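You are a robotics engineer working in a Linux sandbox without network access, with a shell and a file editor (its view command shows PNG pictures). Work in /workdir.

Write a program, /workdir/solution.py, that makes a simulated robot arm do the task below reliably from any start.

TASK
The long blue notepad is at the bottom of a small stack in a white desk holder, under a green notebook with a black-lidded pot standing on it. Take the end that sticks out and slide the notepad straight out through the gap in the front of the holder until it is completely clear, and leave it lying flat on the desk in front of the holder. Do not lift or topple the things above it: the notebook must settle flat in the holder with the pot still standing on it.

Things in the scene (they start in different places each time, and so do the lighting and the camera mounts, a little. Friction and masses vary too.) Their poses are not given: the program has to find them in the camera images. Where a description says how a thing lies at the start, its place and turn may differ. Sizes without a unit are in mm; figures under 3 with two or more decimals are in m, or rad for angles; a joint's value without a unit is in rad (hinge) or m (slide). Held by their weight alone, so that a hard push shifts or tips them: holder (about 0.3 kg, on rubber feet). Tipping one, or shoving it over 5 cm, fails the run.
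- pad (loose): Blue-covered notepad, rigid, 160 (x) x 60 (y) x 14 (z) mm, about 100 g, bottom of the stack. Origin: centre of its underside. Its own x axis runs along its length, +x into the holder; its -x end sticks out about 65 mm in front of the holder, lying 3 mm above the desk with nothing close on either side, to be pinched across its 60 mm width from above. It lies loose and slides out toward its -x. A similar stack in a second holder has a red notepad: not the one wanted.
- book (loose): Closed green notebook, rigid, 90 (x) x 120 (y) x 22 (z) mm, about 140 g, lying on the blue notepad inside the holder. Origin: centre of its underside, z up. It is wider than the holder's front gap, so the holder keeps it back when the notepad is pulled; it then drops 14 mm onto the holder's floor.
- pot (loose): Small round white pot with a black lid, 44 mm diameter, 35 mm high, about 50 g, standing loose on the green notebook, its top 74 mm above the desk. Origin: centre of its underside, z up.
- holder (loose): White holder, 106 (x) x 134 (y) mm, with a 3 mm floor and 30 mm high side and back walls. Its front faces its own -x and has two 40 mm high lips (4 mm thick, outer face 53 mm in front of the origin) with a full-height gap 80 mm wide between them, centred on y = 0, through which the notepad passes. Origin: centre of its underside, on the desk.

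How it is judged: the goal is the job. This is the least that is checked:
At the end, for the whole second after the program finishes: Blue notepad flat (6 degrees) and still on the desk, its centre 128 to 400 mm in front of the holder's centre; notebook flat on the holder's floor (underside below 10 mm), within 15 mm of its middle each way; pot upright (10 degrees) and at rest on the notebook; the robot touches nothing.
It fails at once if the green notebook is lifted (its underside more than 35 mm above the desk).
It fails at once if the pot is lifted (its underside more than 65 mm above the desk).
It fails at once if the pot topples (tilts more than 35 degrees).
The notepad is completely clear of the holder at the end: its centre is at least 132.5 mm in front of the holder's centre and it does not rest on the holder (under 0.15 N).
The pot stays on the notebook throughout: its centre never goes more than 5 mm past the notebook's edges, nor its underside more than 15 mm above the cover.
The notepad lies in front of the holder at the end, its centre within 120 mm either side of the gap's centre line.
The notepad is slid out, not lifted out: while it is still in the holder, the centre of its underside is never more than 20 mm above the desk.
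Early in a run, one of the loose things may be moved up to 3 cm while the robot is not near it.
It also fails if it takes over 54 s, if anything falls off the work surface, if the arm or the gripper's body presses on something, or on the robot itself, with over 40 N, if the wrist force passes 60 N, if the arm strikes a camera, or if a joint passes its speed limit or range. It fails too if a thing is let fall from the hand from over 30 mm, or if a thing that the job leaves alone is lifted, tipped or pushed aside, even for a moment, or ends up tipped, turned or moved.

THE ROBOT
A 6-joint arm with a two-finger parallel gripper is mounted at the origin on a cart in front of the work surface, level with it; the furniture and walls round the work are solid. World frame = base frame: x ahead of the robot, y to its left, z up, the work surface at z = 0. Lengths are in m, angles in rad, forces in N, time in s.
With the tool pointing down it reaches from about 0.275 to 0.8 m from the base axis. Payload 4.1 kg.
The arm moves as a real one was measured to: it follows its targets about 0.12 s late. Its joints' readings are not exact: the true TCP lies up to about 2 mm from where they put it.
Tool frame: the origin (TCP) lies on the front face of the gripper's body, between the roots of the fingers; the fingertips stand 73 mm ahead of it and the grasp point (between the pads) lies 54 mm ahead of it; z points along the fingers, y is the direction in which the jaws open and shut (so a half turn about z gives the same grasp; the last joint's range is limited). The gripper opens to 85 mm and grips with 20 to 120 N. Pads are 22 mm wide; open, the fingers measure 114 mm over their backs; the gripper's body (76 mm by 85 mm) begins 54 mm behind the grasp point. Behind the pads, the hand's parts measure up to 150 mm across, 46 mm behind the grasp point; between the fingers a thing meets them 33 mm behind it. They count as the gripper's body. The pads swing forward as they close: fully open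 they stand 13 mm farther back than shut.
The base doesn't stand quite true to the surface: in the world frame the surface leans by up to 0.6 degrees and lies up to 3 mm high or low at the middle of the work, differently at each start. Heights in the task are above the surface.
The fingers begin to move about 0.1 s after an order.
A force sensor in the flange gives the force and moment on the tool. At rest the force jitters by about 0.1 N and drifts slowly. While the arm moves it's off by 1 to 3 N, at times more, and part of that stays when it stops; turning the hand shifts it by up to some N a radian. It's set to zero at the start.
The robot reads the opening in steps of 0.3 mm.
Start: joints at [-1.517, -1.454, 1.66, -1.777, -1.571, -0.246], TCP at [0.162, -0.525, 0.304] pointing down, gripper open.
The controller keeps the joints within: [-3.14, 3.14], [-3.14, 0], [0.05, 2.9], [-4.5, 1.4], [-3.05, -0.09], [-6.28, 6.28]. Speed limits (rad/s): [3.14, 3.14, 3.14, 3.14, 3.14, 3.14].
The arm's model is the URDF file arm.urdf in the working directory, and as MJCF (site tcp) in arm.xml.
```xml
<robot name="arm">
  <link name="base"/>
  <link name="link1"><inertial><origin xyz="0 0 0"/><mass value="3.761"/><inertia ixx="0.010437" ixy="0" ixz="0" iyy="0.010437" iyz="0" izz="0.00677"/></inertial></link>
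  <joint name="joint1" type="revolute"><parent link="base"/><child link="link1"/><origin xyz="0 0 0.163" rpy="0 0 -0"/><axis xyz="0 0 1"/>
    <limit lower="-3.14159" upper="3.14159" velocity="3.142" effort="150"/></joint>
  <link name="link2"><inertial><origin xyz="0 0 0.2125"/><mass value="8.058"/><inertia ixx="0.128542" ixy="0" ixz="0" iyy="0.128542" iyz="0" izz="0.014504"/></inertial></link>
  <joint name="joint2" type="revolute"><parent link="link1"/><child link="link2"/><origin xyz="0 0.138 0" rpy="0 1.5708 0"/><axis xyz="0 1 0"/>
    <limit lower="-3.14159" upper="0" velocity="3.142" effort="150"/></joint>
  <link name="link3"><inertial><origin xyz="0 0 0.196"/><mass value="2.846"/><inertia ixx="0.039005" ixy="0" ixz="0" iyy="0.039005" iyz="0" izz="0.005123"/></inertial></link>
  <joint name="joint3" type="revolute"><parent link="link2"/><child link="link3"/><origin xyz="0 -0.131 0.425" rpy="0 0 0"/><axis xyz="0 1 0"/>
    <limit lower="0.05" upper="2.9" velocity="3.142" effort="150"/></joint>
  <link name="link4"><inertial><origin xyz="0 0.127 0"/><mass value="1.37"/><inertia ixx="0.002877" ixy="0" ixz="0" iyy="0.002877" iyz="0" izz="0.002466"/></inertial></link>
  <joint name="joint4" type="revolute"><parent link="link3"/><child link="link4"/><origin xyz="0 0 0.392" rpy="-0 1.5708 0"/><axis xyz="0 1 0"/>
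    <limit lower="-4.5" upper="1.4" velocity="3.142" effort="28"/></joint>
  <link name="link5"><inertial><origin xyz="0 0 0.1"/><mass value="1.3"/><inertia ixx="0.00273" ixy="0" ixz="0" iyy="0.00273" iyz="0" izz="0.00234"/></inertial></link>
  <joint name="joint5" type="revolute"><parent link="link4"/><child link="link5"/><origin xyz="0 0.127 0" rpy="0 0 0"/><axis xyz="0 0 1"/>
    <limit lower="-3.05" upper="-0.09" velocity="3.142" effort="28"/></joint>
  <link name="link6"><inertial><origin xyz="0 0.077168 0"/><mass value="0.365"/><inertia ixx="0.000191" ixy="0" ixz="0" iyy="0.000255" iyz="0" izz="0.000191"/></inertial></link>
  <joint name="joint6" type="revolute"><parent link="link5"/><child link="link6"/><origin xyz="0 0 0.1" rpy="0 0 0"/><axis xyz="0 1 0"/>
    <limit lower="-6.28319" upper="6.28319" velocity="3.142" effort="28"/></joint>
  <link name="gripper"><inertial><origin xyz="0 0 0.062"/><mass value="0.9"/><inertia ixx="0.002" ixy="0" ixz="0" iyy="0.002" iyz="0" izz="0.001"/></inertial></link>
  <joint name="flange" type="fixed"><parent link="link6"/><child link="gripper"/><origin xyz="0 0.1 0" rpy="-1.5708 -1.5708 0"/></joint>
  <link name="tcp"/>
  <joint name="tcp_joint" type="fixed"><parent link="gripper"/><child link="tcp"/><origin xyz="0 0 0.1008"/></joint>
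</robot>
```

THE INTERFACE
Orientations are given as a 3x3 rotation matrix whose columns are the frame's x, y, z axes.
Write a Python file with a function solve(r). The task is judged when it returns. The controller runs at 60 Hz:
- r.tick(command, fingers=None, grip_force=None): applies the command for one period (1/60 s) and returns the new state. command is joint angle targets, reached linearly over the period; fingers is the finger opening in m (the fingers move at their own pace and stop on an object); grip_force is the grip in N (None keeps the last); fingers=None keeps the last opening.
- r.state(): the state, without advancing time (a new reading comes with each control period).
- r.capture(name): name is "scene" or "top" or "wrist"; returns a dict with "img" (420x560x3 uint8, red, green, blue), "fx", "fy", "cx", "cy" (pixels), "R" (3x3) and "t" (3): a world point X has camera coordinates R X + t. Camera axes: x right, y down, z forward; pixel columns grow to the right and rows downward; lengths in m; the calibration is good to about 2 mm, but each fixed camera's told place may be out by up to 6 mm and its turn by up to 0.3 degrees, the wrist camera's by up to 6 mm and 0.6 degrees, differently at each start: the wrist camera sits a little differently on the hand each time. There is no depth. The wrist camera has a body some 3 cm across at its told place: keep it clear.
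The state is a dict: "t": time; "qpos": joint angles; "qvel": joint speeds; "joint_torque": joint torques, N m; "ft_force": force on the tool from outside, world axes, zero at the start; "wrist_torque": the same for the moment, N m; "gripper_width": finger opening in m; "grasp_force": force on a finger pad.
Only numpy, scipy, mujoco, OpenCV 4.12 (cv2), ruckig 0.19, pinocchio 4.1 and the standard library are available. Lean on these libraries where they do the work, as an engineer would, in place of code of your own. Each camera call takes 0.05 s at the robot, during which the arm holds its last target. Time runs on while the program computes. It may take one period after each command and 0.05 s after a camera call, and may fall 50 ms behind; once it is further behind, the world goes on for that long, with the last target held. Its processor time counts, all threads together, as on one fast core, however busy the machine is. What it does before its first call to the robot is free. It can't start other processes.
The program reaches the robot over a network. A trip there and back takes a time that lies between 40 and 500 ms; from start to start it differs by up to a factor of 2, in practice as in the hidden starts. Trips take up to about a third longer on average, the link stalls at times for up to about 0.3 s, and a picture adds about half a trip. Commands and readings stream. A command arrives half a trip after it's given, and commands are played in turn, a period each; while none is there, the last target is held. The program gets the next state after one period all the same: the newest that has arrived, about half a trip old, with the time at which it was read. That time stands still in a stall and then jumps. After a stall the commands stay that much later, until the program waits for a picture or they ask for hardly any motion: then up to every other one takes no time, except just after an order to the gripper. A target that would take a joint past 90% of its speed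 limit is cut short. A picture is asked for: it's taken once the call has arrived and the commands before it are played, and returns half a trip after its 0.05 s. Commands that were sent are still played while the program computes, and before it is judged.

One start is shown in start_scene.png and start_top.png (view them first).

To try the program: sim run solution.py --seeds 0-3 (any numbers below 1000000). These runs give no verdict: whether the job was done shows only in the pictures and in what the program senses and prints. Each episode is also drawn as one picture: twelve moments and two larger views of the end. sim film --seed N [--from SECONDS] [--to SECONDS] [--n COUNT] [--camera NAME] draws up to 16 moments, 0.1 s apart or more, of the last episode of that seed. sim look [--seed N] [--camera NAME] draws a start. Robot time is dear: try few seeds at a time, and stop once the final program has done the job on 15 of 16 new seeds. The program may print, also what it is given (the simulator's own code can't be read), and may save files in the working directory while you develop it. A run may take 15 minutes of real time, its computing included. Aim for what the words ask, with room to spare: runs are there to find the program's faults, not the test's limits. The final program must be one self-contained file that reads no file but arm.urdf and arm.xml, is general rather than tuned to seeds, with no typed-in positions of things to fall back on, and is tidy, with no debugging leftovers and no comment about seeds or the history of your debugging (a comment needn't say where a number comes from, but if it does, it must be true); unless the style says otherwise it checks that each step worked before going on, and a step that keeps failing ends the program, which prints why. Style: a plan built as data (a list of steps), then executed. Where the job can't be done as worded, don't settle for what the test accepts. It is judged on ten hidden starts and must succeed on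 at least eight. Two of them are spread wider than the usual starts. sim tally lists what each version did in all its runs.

View /workdir/start_scene.png

View /workdir/start_top.png

```bash
cd /workdir; ls -la; cat arm.xml; sim --help; sim run --help; sim look --help; sim film --help; nproc
```

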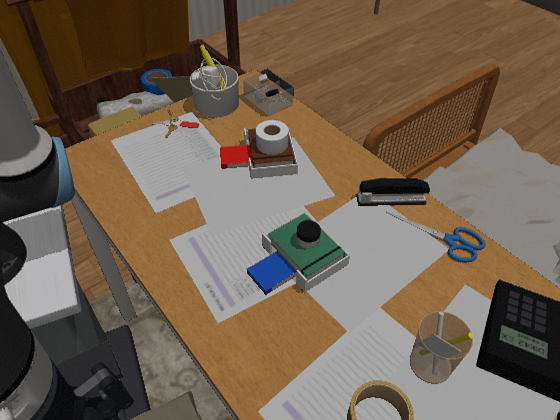

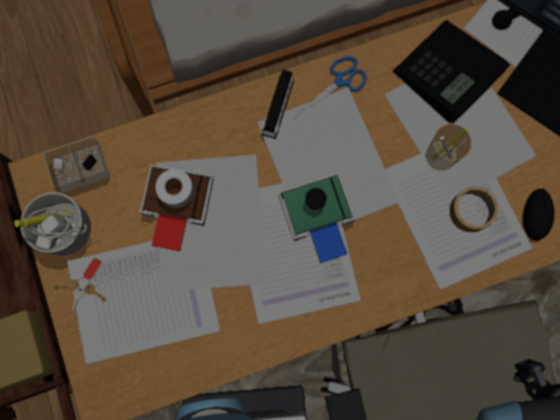

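```text
total 664
drwxr-xr-x  3 agent agent   4096 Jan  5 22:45 .
drwxr-xr-x 23 root  root    4096 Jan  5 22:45 ..
-rw-r--r--  1 agent agent   2853 Jan  1  1970 arm.urdf
-rw-r--r--  1 agent agent   1908 Jan  1  1970 arm.xml
drwxr-xr-x  2 agent agent   4096 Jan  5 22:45 pics
-rw-r--r--  1 agent agent 368737 Jan  1  1970 start_scene.png
-rw-r--r--  1 agent agent 286113 Jan  1  1970 start_top.png
<mujoco model="arm">
  <compiler angle="radian" eulerseq="XYZ"/>
  <worldbody>
    <body name="link1" pos="0 0 0.163" euler="0 0 -0">
      <joint name="joint1" axis="0 0 1" range="-3.14159 3.14159" armature="2.92"/>
      <inertial pos="0 0 0" mass="3.761" fullinertia="0.010437 0.010437 0.00677 0 0 0"/>
      <body name="link2" pos="0 0.138 0" euler="0 1.5708 0">
        <joint name="joint2" axis="0 1 0" range="-3.14159 0" armature="2.92"/>
        <inertial pos="0 0 0.2125" mass="8.058" fullinertia="0.128542 0.128542 0.014504 0 0 0"/>
        <body name="link3" pos="0 -0.131 0.425" euler="0 0 0">
          <joint name="joint3" axis="0 1 0" range="0.05 2.9" armature="2.59"/>
          <inertial pos="0 0 0.196" mass="2.846" fullinertia="0.039005 0.039005 0.005123 0 0 0"/>
          <body name="link4" pos="0 0 0.392" euler="-0 1.5708 0">
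            <joint name="joint4" axis="0 1 0" range="-4.5 1.4" armature="0.302"/>
            <inertial pos="0 0.127 0" mass="1.37" fullinertia="0.002877 0.002877 0.002466 0 0 0"/>
            <body name="link5" pos="0 0.127 0" euler="0 0 0">
              <joint name="joint5" axis="0 0 1" range="-3.05 -0.09" armature="0.297"/>
              <inertial pos="0 0 0.1" mass="1.3" fullinertia="0.00273 0.00273 0.00234 0 0 0"/>
              <body name="link6" pos="0 0 0.1" euler="0 0 0">
                <joint name="joint6" axis="0 1 0" range="-6.28319 6.28319" armature="0.292"/>
                <inertial pos="0 0.077168 0" mass="0.365" fullinertia="0.000191 0.000255 0.000191 0 0 0"/>
                <body name="gripper" pos="0 0.1 0" euler="-1.5708 -1.5708 0">
                  <inertial pos="0 0 0.062" mass="0.9" diaginertia="0.002 0.002 0.001"/>
                  <site name="tcp" pos="0 0 0.1008"/>
                </body>
              </body>
            </body>
          </body>
        </body>
      </body>
    </body>
  </worldbody>
</mujoco>usage: sim [-h] {run,look,film,tally} ...

positional arguments:
  {run,look,film,tally}

options:
  -h, --help            show this help message and exit
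usage: sim run [-h] [--seeds SEEDS] [--film] program

positional arguments:
  program

options:
  -h, --help     show this help message and exit
  --seeds SEEDS
  --film
usage: sim look [-h] [--seed SEED] [--camera CAMERA]

options:
  -h, --help       show this help message and exit
  --seed SEED
  --camera CAMERA
usage: sim film [-h] [--seed SEED] [--from START] [--to STOP] [--n N]
                [--camera CAMERA]

options:
  -h, --help       show this help message and exit
  --seed SEED
  --from START
  --to STOP
  --n N
  --camera CAMERA
4
```

```bash
cd /workdir; mkdir -p dev; for s in 1 2 3 4 5 6 7 8; do sim look --seed $s --camera top; done; sim look --seed 1 --camera wrist; sim look --seed 1; ls pics
```

```bash
cd /workdir; cat > dev/probe.py <<'E'
import numpy as np, pickle, time, mujoco
def solve(r):
    np.set_printoptions(precision=4,suppress=True)
    m=mujoco.MjModel.from_xml_path('arm.xml');d=mujoco.MjData(m)
    s=r.state();print(s)
    d.qpos[:]=s['qpos'];mujoco.mj_kinematics(m,d)
    R=d.site_xmat[0].reshape(3,3);p=d.site_xpos[0];print(R,p)
    o={}
    for n in ['scene','top','wrist']:
        c=r.capture(n);o[n]=c
        print(n,{k:v for k,v in c.items() if k!='img'},-np.array(c['R']).T@c['t'],r.state()['t'])
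    print('cam in tool',R.T@np.array(c['R']).T,R.T@(-np.array(c['R']).T@c['t']-p))
    for i in range(30):
        s2=r.tick(s['qpos']);print(round(s2['t'],3),end=' ')
    print(s2)
    pickle.dump(o,open('dev/probe.pkl','wb'))
E
sim run dev/probe.py --seeds 0
```

```text
picture: /workdir/pics/look_1.png
picture: /workdir/pics/look_2.png
picture: /workdir/pics/look_3.png
picture: /workdir/pics/look_4.png
picture: /workdir/pics/look_5.png
picture: /workdir/pics/look_6.png
picture: /workdir/pics/look_7.png
picture: /workdir/pics/look_8.png
picture: /workdir/pics/look_9.png
picture: /workdir/pics/look_10.png
look_1.png
look_10.png
look_2.png
look_3.png
look_4.png
look_5.png
look_6.png
look_7.png
look_8.png
look_9.png
```

```text
seed 0: ran (3.49 s)
  peaks (forces smoothed over 0.04 s; joint_speed as a share of its limit): {'wrist_N': 0.02, 'joint_speed': 0.0}
  printed:
    {'t': 0.0, 'qpos': array([-1.5171, -1.4535,  1.66  , -1.7773, -1.5708, -0.2461]), 'qvel': array([ 0.0008, -0.0009, -0.0023, -0.001 , -0.0023, -0.0003]), 'joint_torque': array([ -0.0846, -27.6589, -22.726 ,  -2.5311,   0.0003,   0.0017]), 'ft_force': array([0., 0., 0.]), 'wrist_torque': array([-0.0001, -0.0011,  0.0007]), 'grasp_force': 0.0, 'gripper_width': 0.08526}
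    [[ 0.2953 -0.9554 -0.    ]
     [-0.9554 -0.2953  0.    ]
     [-0.      0.     -1.    ]] [ 0.1624 -0.5254  0.3039]
    scene {'fx': 493.4064321125954, 'fy': 493.4064321125954, 'cx': 272.41088724357473, 'cy': 204.75112020551413, 'R': array([[ 0.8976, -0.4401, -0.0259],
           [-0.3377, -0.6485, -0.6822],
           [ 0.2834,  0.6211, -0.7307]]), 't': array([-0.5478,  0.1346,  0.9313])} [ 0.2732 -0.7322  0.7581] 0.35
    top {'fx': 660.1977197696642, 'fy': 660.1977197696642, 'cx': 278.83943394979065, 'cy': 205.9775239045848, 'R': array([[-0.0046, -1.    , -0.0045],
           [-0.9793,  0.0054, -0.2022],
           [ 0.2022,  0.0035, -0.9793]]), 't': array([-0.1065,  0.573 ,  1.2573])} [ 0.3064 -0.114   1.3467] 0.9
    wrist {'fx': 310.85640582493625, 'fy': 310.85640582493625, 'cx': 278.8525273392374, 'cy': 209.53537082791115, 'R': array([[-0.9553, -0.2955,  0.0011],
           [-0.2792,  0.904 ,  0.3239],
           [-0.0967,  0.3091, -0.9461]]), 't': array([-0.0237,  0.478 ,  0.5587])} [ 0.1649 -0.6118  0.3738] 1.3667
    cam in tool [[ 0.0002 -0.9461 -0.3238]
     [ 1.     -0.0002  0.0011]
     [-0.0011 -0.3238  0.9461]] [ 0.0832  0.0231 -0.0699]
    1.383 1.4 1.4 1.417 1.433 1.45 1.467 1.483 1.5 1.517 1.6 1.617 1.633 1.633 1.65 1.667 1.683 1.7 1.717 1.733 1.75 1.775 1.792 1.808 1.825 1.842 1.858 1.875 1.875 1.883 {'t': 1.8833, 'qpos': array([-1.5171, -1.4535,  1.66  , -1.7773, -1.5708, -0.2461]), 'qvel': array([ 0.0004,  0.0016,  0.0005,  0.0003, -0.0003, -0.0004]), 'joint_torque': array([ -0.0962, -27.6672, -22.731 ,  -2.5309,   0.0051,  -0.0004]), 'ft_force': array([ 0.1919, -0.0422,  0.0654]), 'wrist_torque': array([-0.011 ,  0.0062,  0.0198]), 'grasp_force': 0.0, 'gripper_width': 0.08526}
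seed 0 drawn, picture: /workdir/pics/film_1_0.png
1 run
```

```bash
cd /workdir; python -c "
import cv2,numpy as np
I=[cv2.imread(f'pics/look_{i}.png') for i in range(1,11)]
print([i.shape for i in I])
I=[cv2.resize(i,(560,420)) for i in I]
cv2.imwrite('dev/m.png',np.vstack([np.hstack(I[k:k+3]) for k in (0,3,6)]))"
```

View /workdir/dev/m.png

View /workdir/pics/film_1_0.png

```text
[(420, 560, 3), (420, 560, 3), (420, 560, 3), (420, 560, 3), (420, 560, 3), (420, 560, 3), (420, 560, 3), (420, 560, 3), (420, 560, 3), (420, 560, 3)]
```

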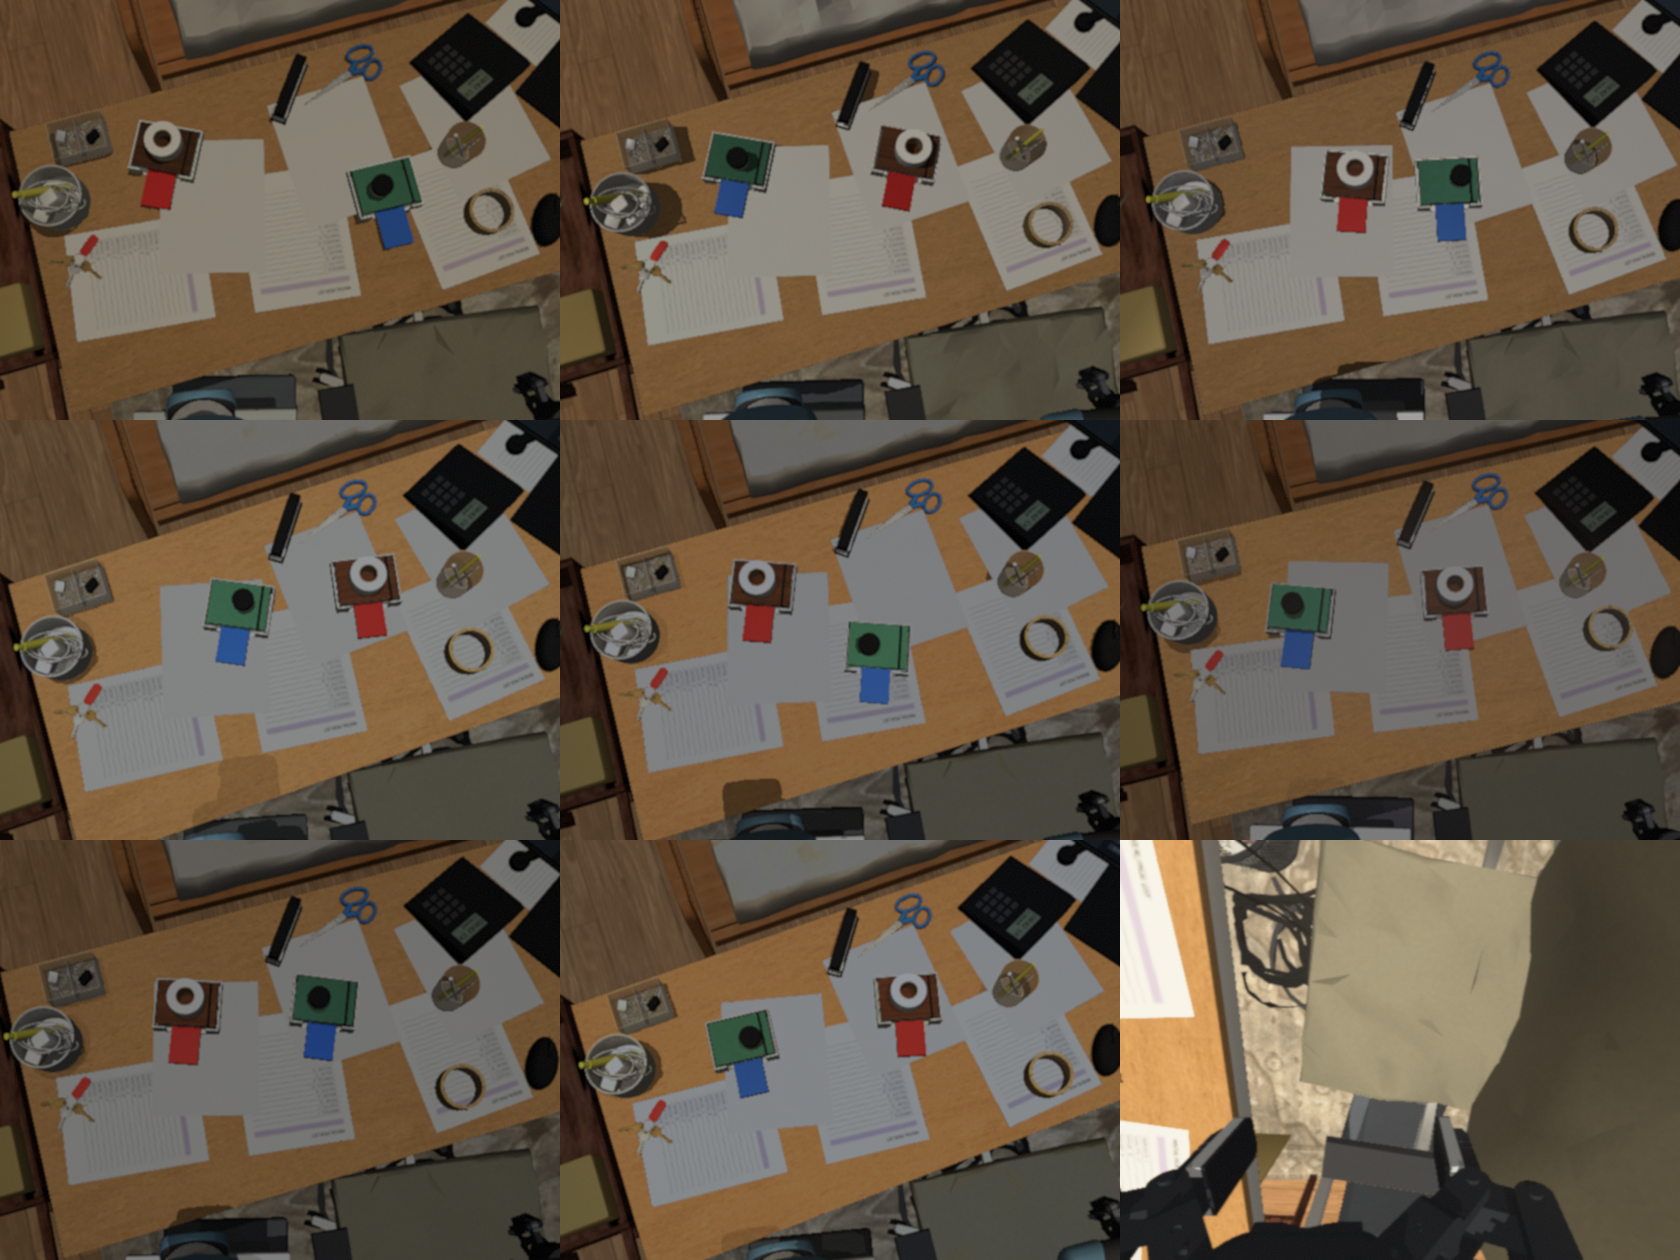

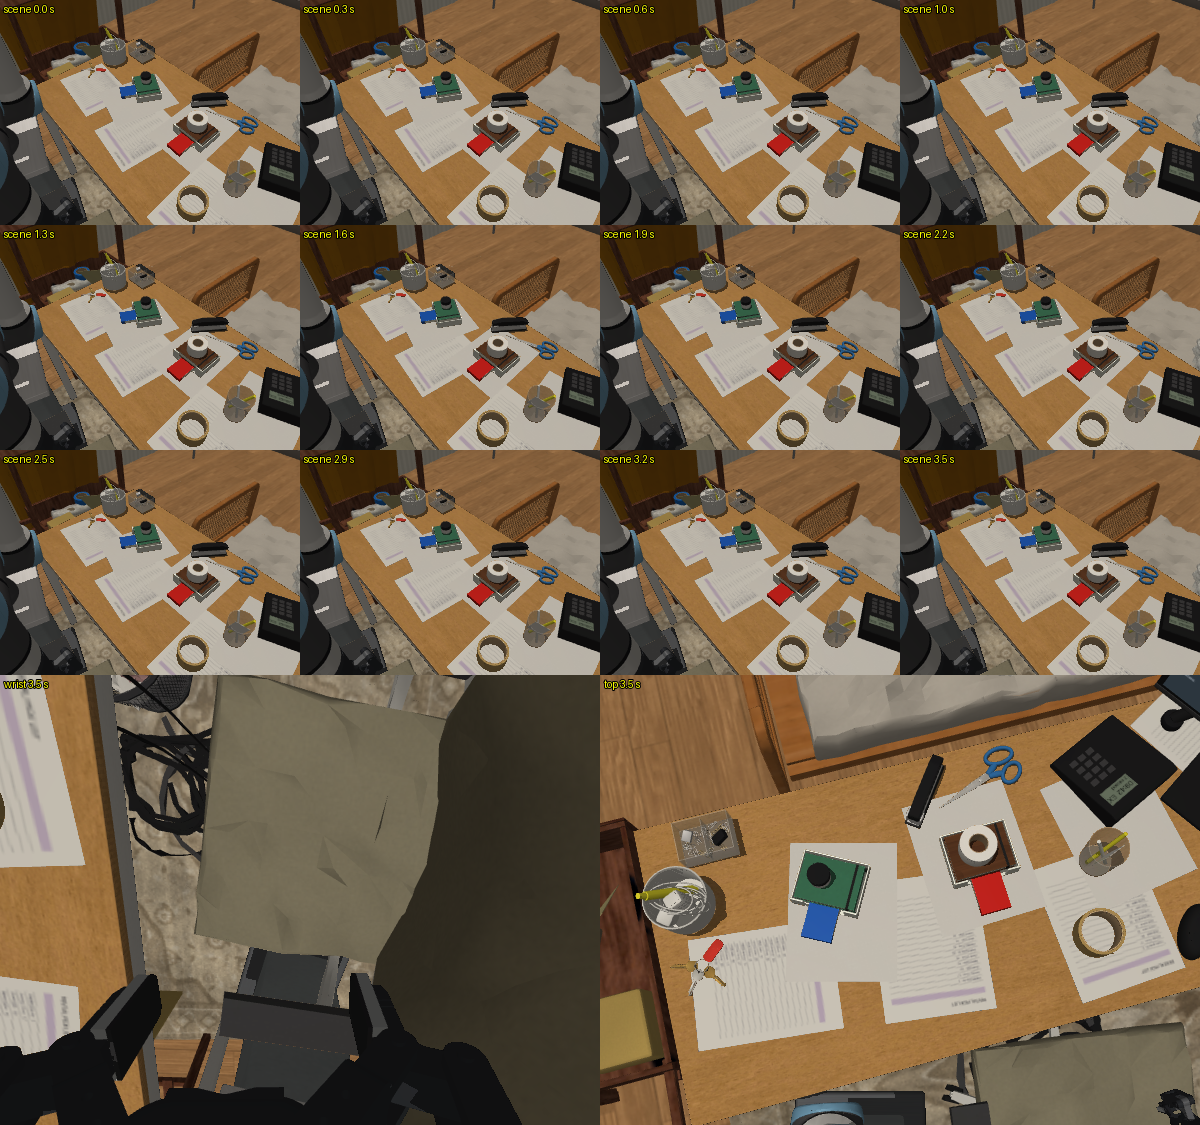

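```bash
cd /workdir; cat > dev/collect.py <<'E'
import numpy as np, pickle, time, mujoco, cv2, os
from scipy.spatial.transform import Rotation as Rot
m=mujoco.MjModel.from_xml_path('arm.xml');d=mujoco.MjData(m)
def fk(q):
    d.qpos[:]=q;mujoco.mj_kinematics(m,d);return d.site_xpos[0].copy(),d.site_xmat[0].reshape(3,3).copy()
def ik(p,R,q):
    q=np.array(q);J=np.zeros((6,6))
    for i in range(100):
        p0,R0=fk(q);e=np.r_[p-p0,Rot.from_matrix(R@R0.T).as_rotvec()]
        if np.abs(e).max()<1e-6:break
        mujoco.mj_comPos(m,d);mujoco.mj_jacSite(m,d,J[:3],J[3:],0)
        dq=np.linalg.solve(J,e);q+=dq*min(1,.2/np.abs(dq).max())
    return q
def down(yaw,roll=0):
    return Rot.from_euler('ZX',[yaw,np.pi+roll]).as_matrix()
def bp(c,uv,z):
    uv=np.atleast_2d(uv);D=np.c_[(uv[:,0]-c['cx'])/c['fx'],(uv[:,1]-c['cy'])/c['fy'],np.ones(len(uv))]@c['R'];o=-c['R'].T@c['t']
    return o+D*((z-o[2])/D[:,2])[:,None]
def solve(r):
    np.set_printoptions(precision=4,suppress=True)
    q=r.state()['qpos'];o={'views':[]}
    c=o['top']=r.capture('top');o['scene']=r.capture('scene')
    h=cv2.cvtColor(c['img'],cv2.COLOR_RGB2HSV)
    def big(lo,hi,z):
        k=cv2.morphologyEx(cv2.inRange(h,lo,hi),cv2.MORPH_OPEN,np.ones((5,5)))
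        cs=cv2.findContours(k,cv2.RETR_EXTERNAL,cv2.CHAIN_APPROX_NONE)[0]
        return bp(c,cv2.minAreaRect(max(cs,key=cv2.contourArea))[0],z)[0]
    P=big((103,130,40),(125,255,255),.017);G=big((55,80,25),(90,255,255),.039)
    yaw=np.arctan2(*(G-P)[1::-1]);print(P,G,yaw)
    def go(p,R,f=None):
        nonlocal q
        q1=ik(p,R,q);n=int(60*max(1,np.abs(q1-q).max()*1.1))
        for s in np.linspace(0,1,n):r.tick(q+(q1-q)*s**3*(10-15*s+6*s*s),f)
        q=q1
        for i in range(25):r.tick(q)
    for dy,roll,hgt in [(1.57,0,.17),(0,.45,.16),(0,-.45,.16),(-1.57,0,.17),(0,0,.2),(0,0,.13)]:
        R=down(yaw+dy,roll);aim=P+.035*np.array([np.cos(yaw),np.sin(yaw),0])
        go(aim-hgt*R[:,2],R);c=r.capture('wrist');c['q']=r.state()['qpos'];c['qc']=q;c['time']=r.state()['t'];o['views'].append(c)
    p=P-.075*np.array([np.cos(yaw),np.sin(yaw),0]);p[2]=.14;R=down(yaw)
    go(p,R,.06);p[2]=.079;go(p,R)
    F=[r.tick(q)['ft_force'][2] for i in range(45)];f0=np.mean(F[-10:]);L=[];hit=0
    for i in range(1200):
        s=r.tick(q);z=fk(s['qpos'])[0][2];L.append((s['t'],p[2],z,s['ft_force'][2]-f0,s['gripper_width']))
        if L[-1][3]>4 or hit:
            hit+=1
            if hit>60:break
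        else: p[2]=min(p[2],max(p[2]-.003/60,z-.0008));q=ik(p,R,q)
    o['touch']=np.array(L);o['p']=p.copy();print(np.array(L)[-110::8]*[1,1000,1000,1,1000])
    p[2]=.14;go(p,R)
    o['top2']=r.capture('top')
    n=len([f for f in os.listdir('dev') if f.startswith('c_')])
    pickle.dump(o,open('dev/c_%d.pkl'%(abs(P[1])*1e5),'wb'));print(abs(P[1])*1e5)
E
sim run dev/collect.py --seeds 0-2; ls dev
python -c "
import cv2,numpy as np,pickle,glob
F=sorted(glob.glob('dev/c_*.pkl'))
I=[v['img'][...,::-1] for v in pickle.load(open(F[0],'rb'))['views']]+[pickle.load(open(f,'rb'))['views'][k]['img'][...,::-1] for f,k in((F[1],4),(F[2],4),(F[2],1))]
cv2.imwrite('dev/m.png',np.vstack([np.hstack(I[k:k+3]) for k in (0,3,6)]))"
```

View /workdir/dev/m.png

```text
seed 0: ran (28.01 s)
  peaks (forces smoothed over 0.04 s; joint_speed as a share of its limit): {'wrist_N': 22.29, 'joint_speed': 0.54}
  printed:
    [0.5378 0.0463 0.017 ] [0.6142 0.0351 0.039 ] -0.1464871337064726
    [[22.85   71.0388 71.7923  0.1247 59.856 ]
     [22.9917 70.7761 71.5547  0.2367 59.856 ]
     [23.125  70.5588 71.3279  0.5668 59.856 ]
     [23.2583 70.335  71.1112  0.2946 59.856 ]
     [23.4    70.1041 70.8701  0.3376 59.856 ]
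     [23.5333 69.8267 70.5916  0.2253 59.856 ]
     [23.6583 69.5953 70.3852  3.1604 59.856 ]
     [23.7667 69.5852 70.3153  8.043  59.856 ]
     [23.9083 69.5852 70.2388 13.5158 59.856 ]
     [24.     69.5852 70.1647 18.286  59.856 ]
     [24.0583 69.5852 70.15   19.4352 59.856 ]
     [24.325  69.5852 70.1478 20.0048 59.856 ]
     [24.4583 69.5852 70.149  19.814  59.856 ]
     [24.5583 69.5852 70.149  19.8102 59.856 ]]
    4632.236492733824
seed 1: ran (33.43 s)
  peaks (forces smoothed over 0.04 s; joint_speed as a share of its limit): {'wrist_N': 16.86, 'joint_speed': 0.54}
  printed:
    [ 0.4993 -0.3584  0.017 ] [ 0.5789 -0.3418  0.039 ] 0.20615265255227996
    [[28.1167 67.7395 68.5211  0.2499 59.856 ]
     [28.2167 67.6659 68.4551  0.024  59.856 ]
     [28.3917 67.6269 68.4173  0.1502 59.856 ]
     [28.5417 67.4127 68.1649  0.1284 59.856 ]
     [28.6    67.2347 67.9849  0.1551 59.856 ]
     [28.8    66.9353 67.7023  1.2638 59.856 ]
     [28.9417 66.8606 67.6555  3.5364 59.856 ]
     [29.075  66.8555 67.5854  7.9348 59.856 ]
     [29.2083 66.8555 67.5348 11.7187 59.856 ]
     [29.325  66.8555 67.5001 13.8762 59.856 ]
     [29.4583 66.8555 67.5044 15.1711 59.856 ]
     [29.4917 66.8555 67.4933 14.9639 59.856 ]
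     [29.6917 66.8555 67.4978 14.9871 59.856 ]
     [29.8667 66.8555 67.4966 15.223  59.856 ]]
    35842.88610496557
seed 2: ran (32.12 s)
  peaks (forces smoothed over 0.04 s; joint_speed as a share of its limit): {'wrist_N': 18.01, 'joint_speed': 0.54}
  printed:
    [0.5895 0.1035 0.017 ] [0.6656 0.0868 0.039 ] -0.21567057535543424
    [[26.7667 67.9751 68.7713  0.2467 59.856 ]
     [26.85   67.8843 68.6544  0.2961 59.856 ]
     [27.     67.5875 68.3739 -0.0448 59.856 ]
     [27.175  67.4192 68.1882  0.0825 59.856 ]
     [27.25   67.2746 68.0473  0.1678 59.856 ]
     [27.425  67.138  67.8387  0.0975 59.856 ]
     [27.575  66.8701 67.6632  3.6864 59.856 ]
     [27.7167 66.8632 67.6053  7.7638 59.856 ]
     [27.8167 66.8632 67.5695  9.4637 59.856 ]
     [27.925  66.8632 67.5179 12.6859 59.856 ]
     [28.0917 66.8632 67.4644 15.7949 59.856 ]
     [28.2417 66.8632 67.4617 16.0745 59.856 ]
     [28.3583 66.8632 67.4635 15.8644 59.856 ]
     [28.4667 66.8632 67.4635 15.838  59.856 ]]
    10346.91020759359
seed 0 drawn, picture: /workdir/pics/film_4_0.png
seed 1 drawn, picture: /workdir/pics/film_4_1.png
seed 2 drawn, picture: /workdir/pics/film_4_2.png
3 run
c_10346.pkl
c_35842.pkl
c_4632.pkl
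collect.py
m.png
probe.pkl
probe.py
```

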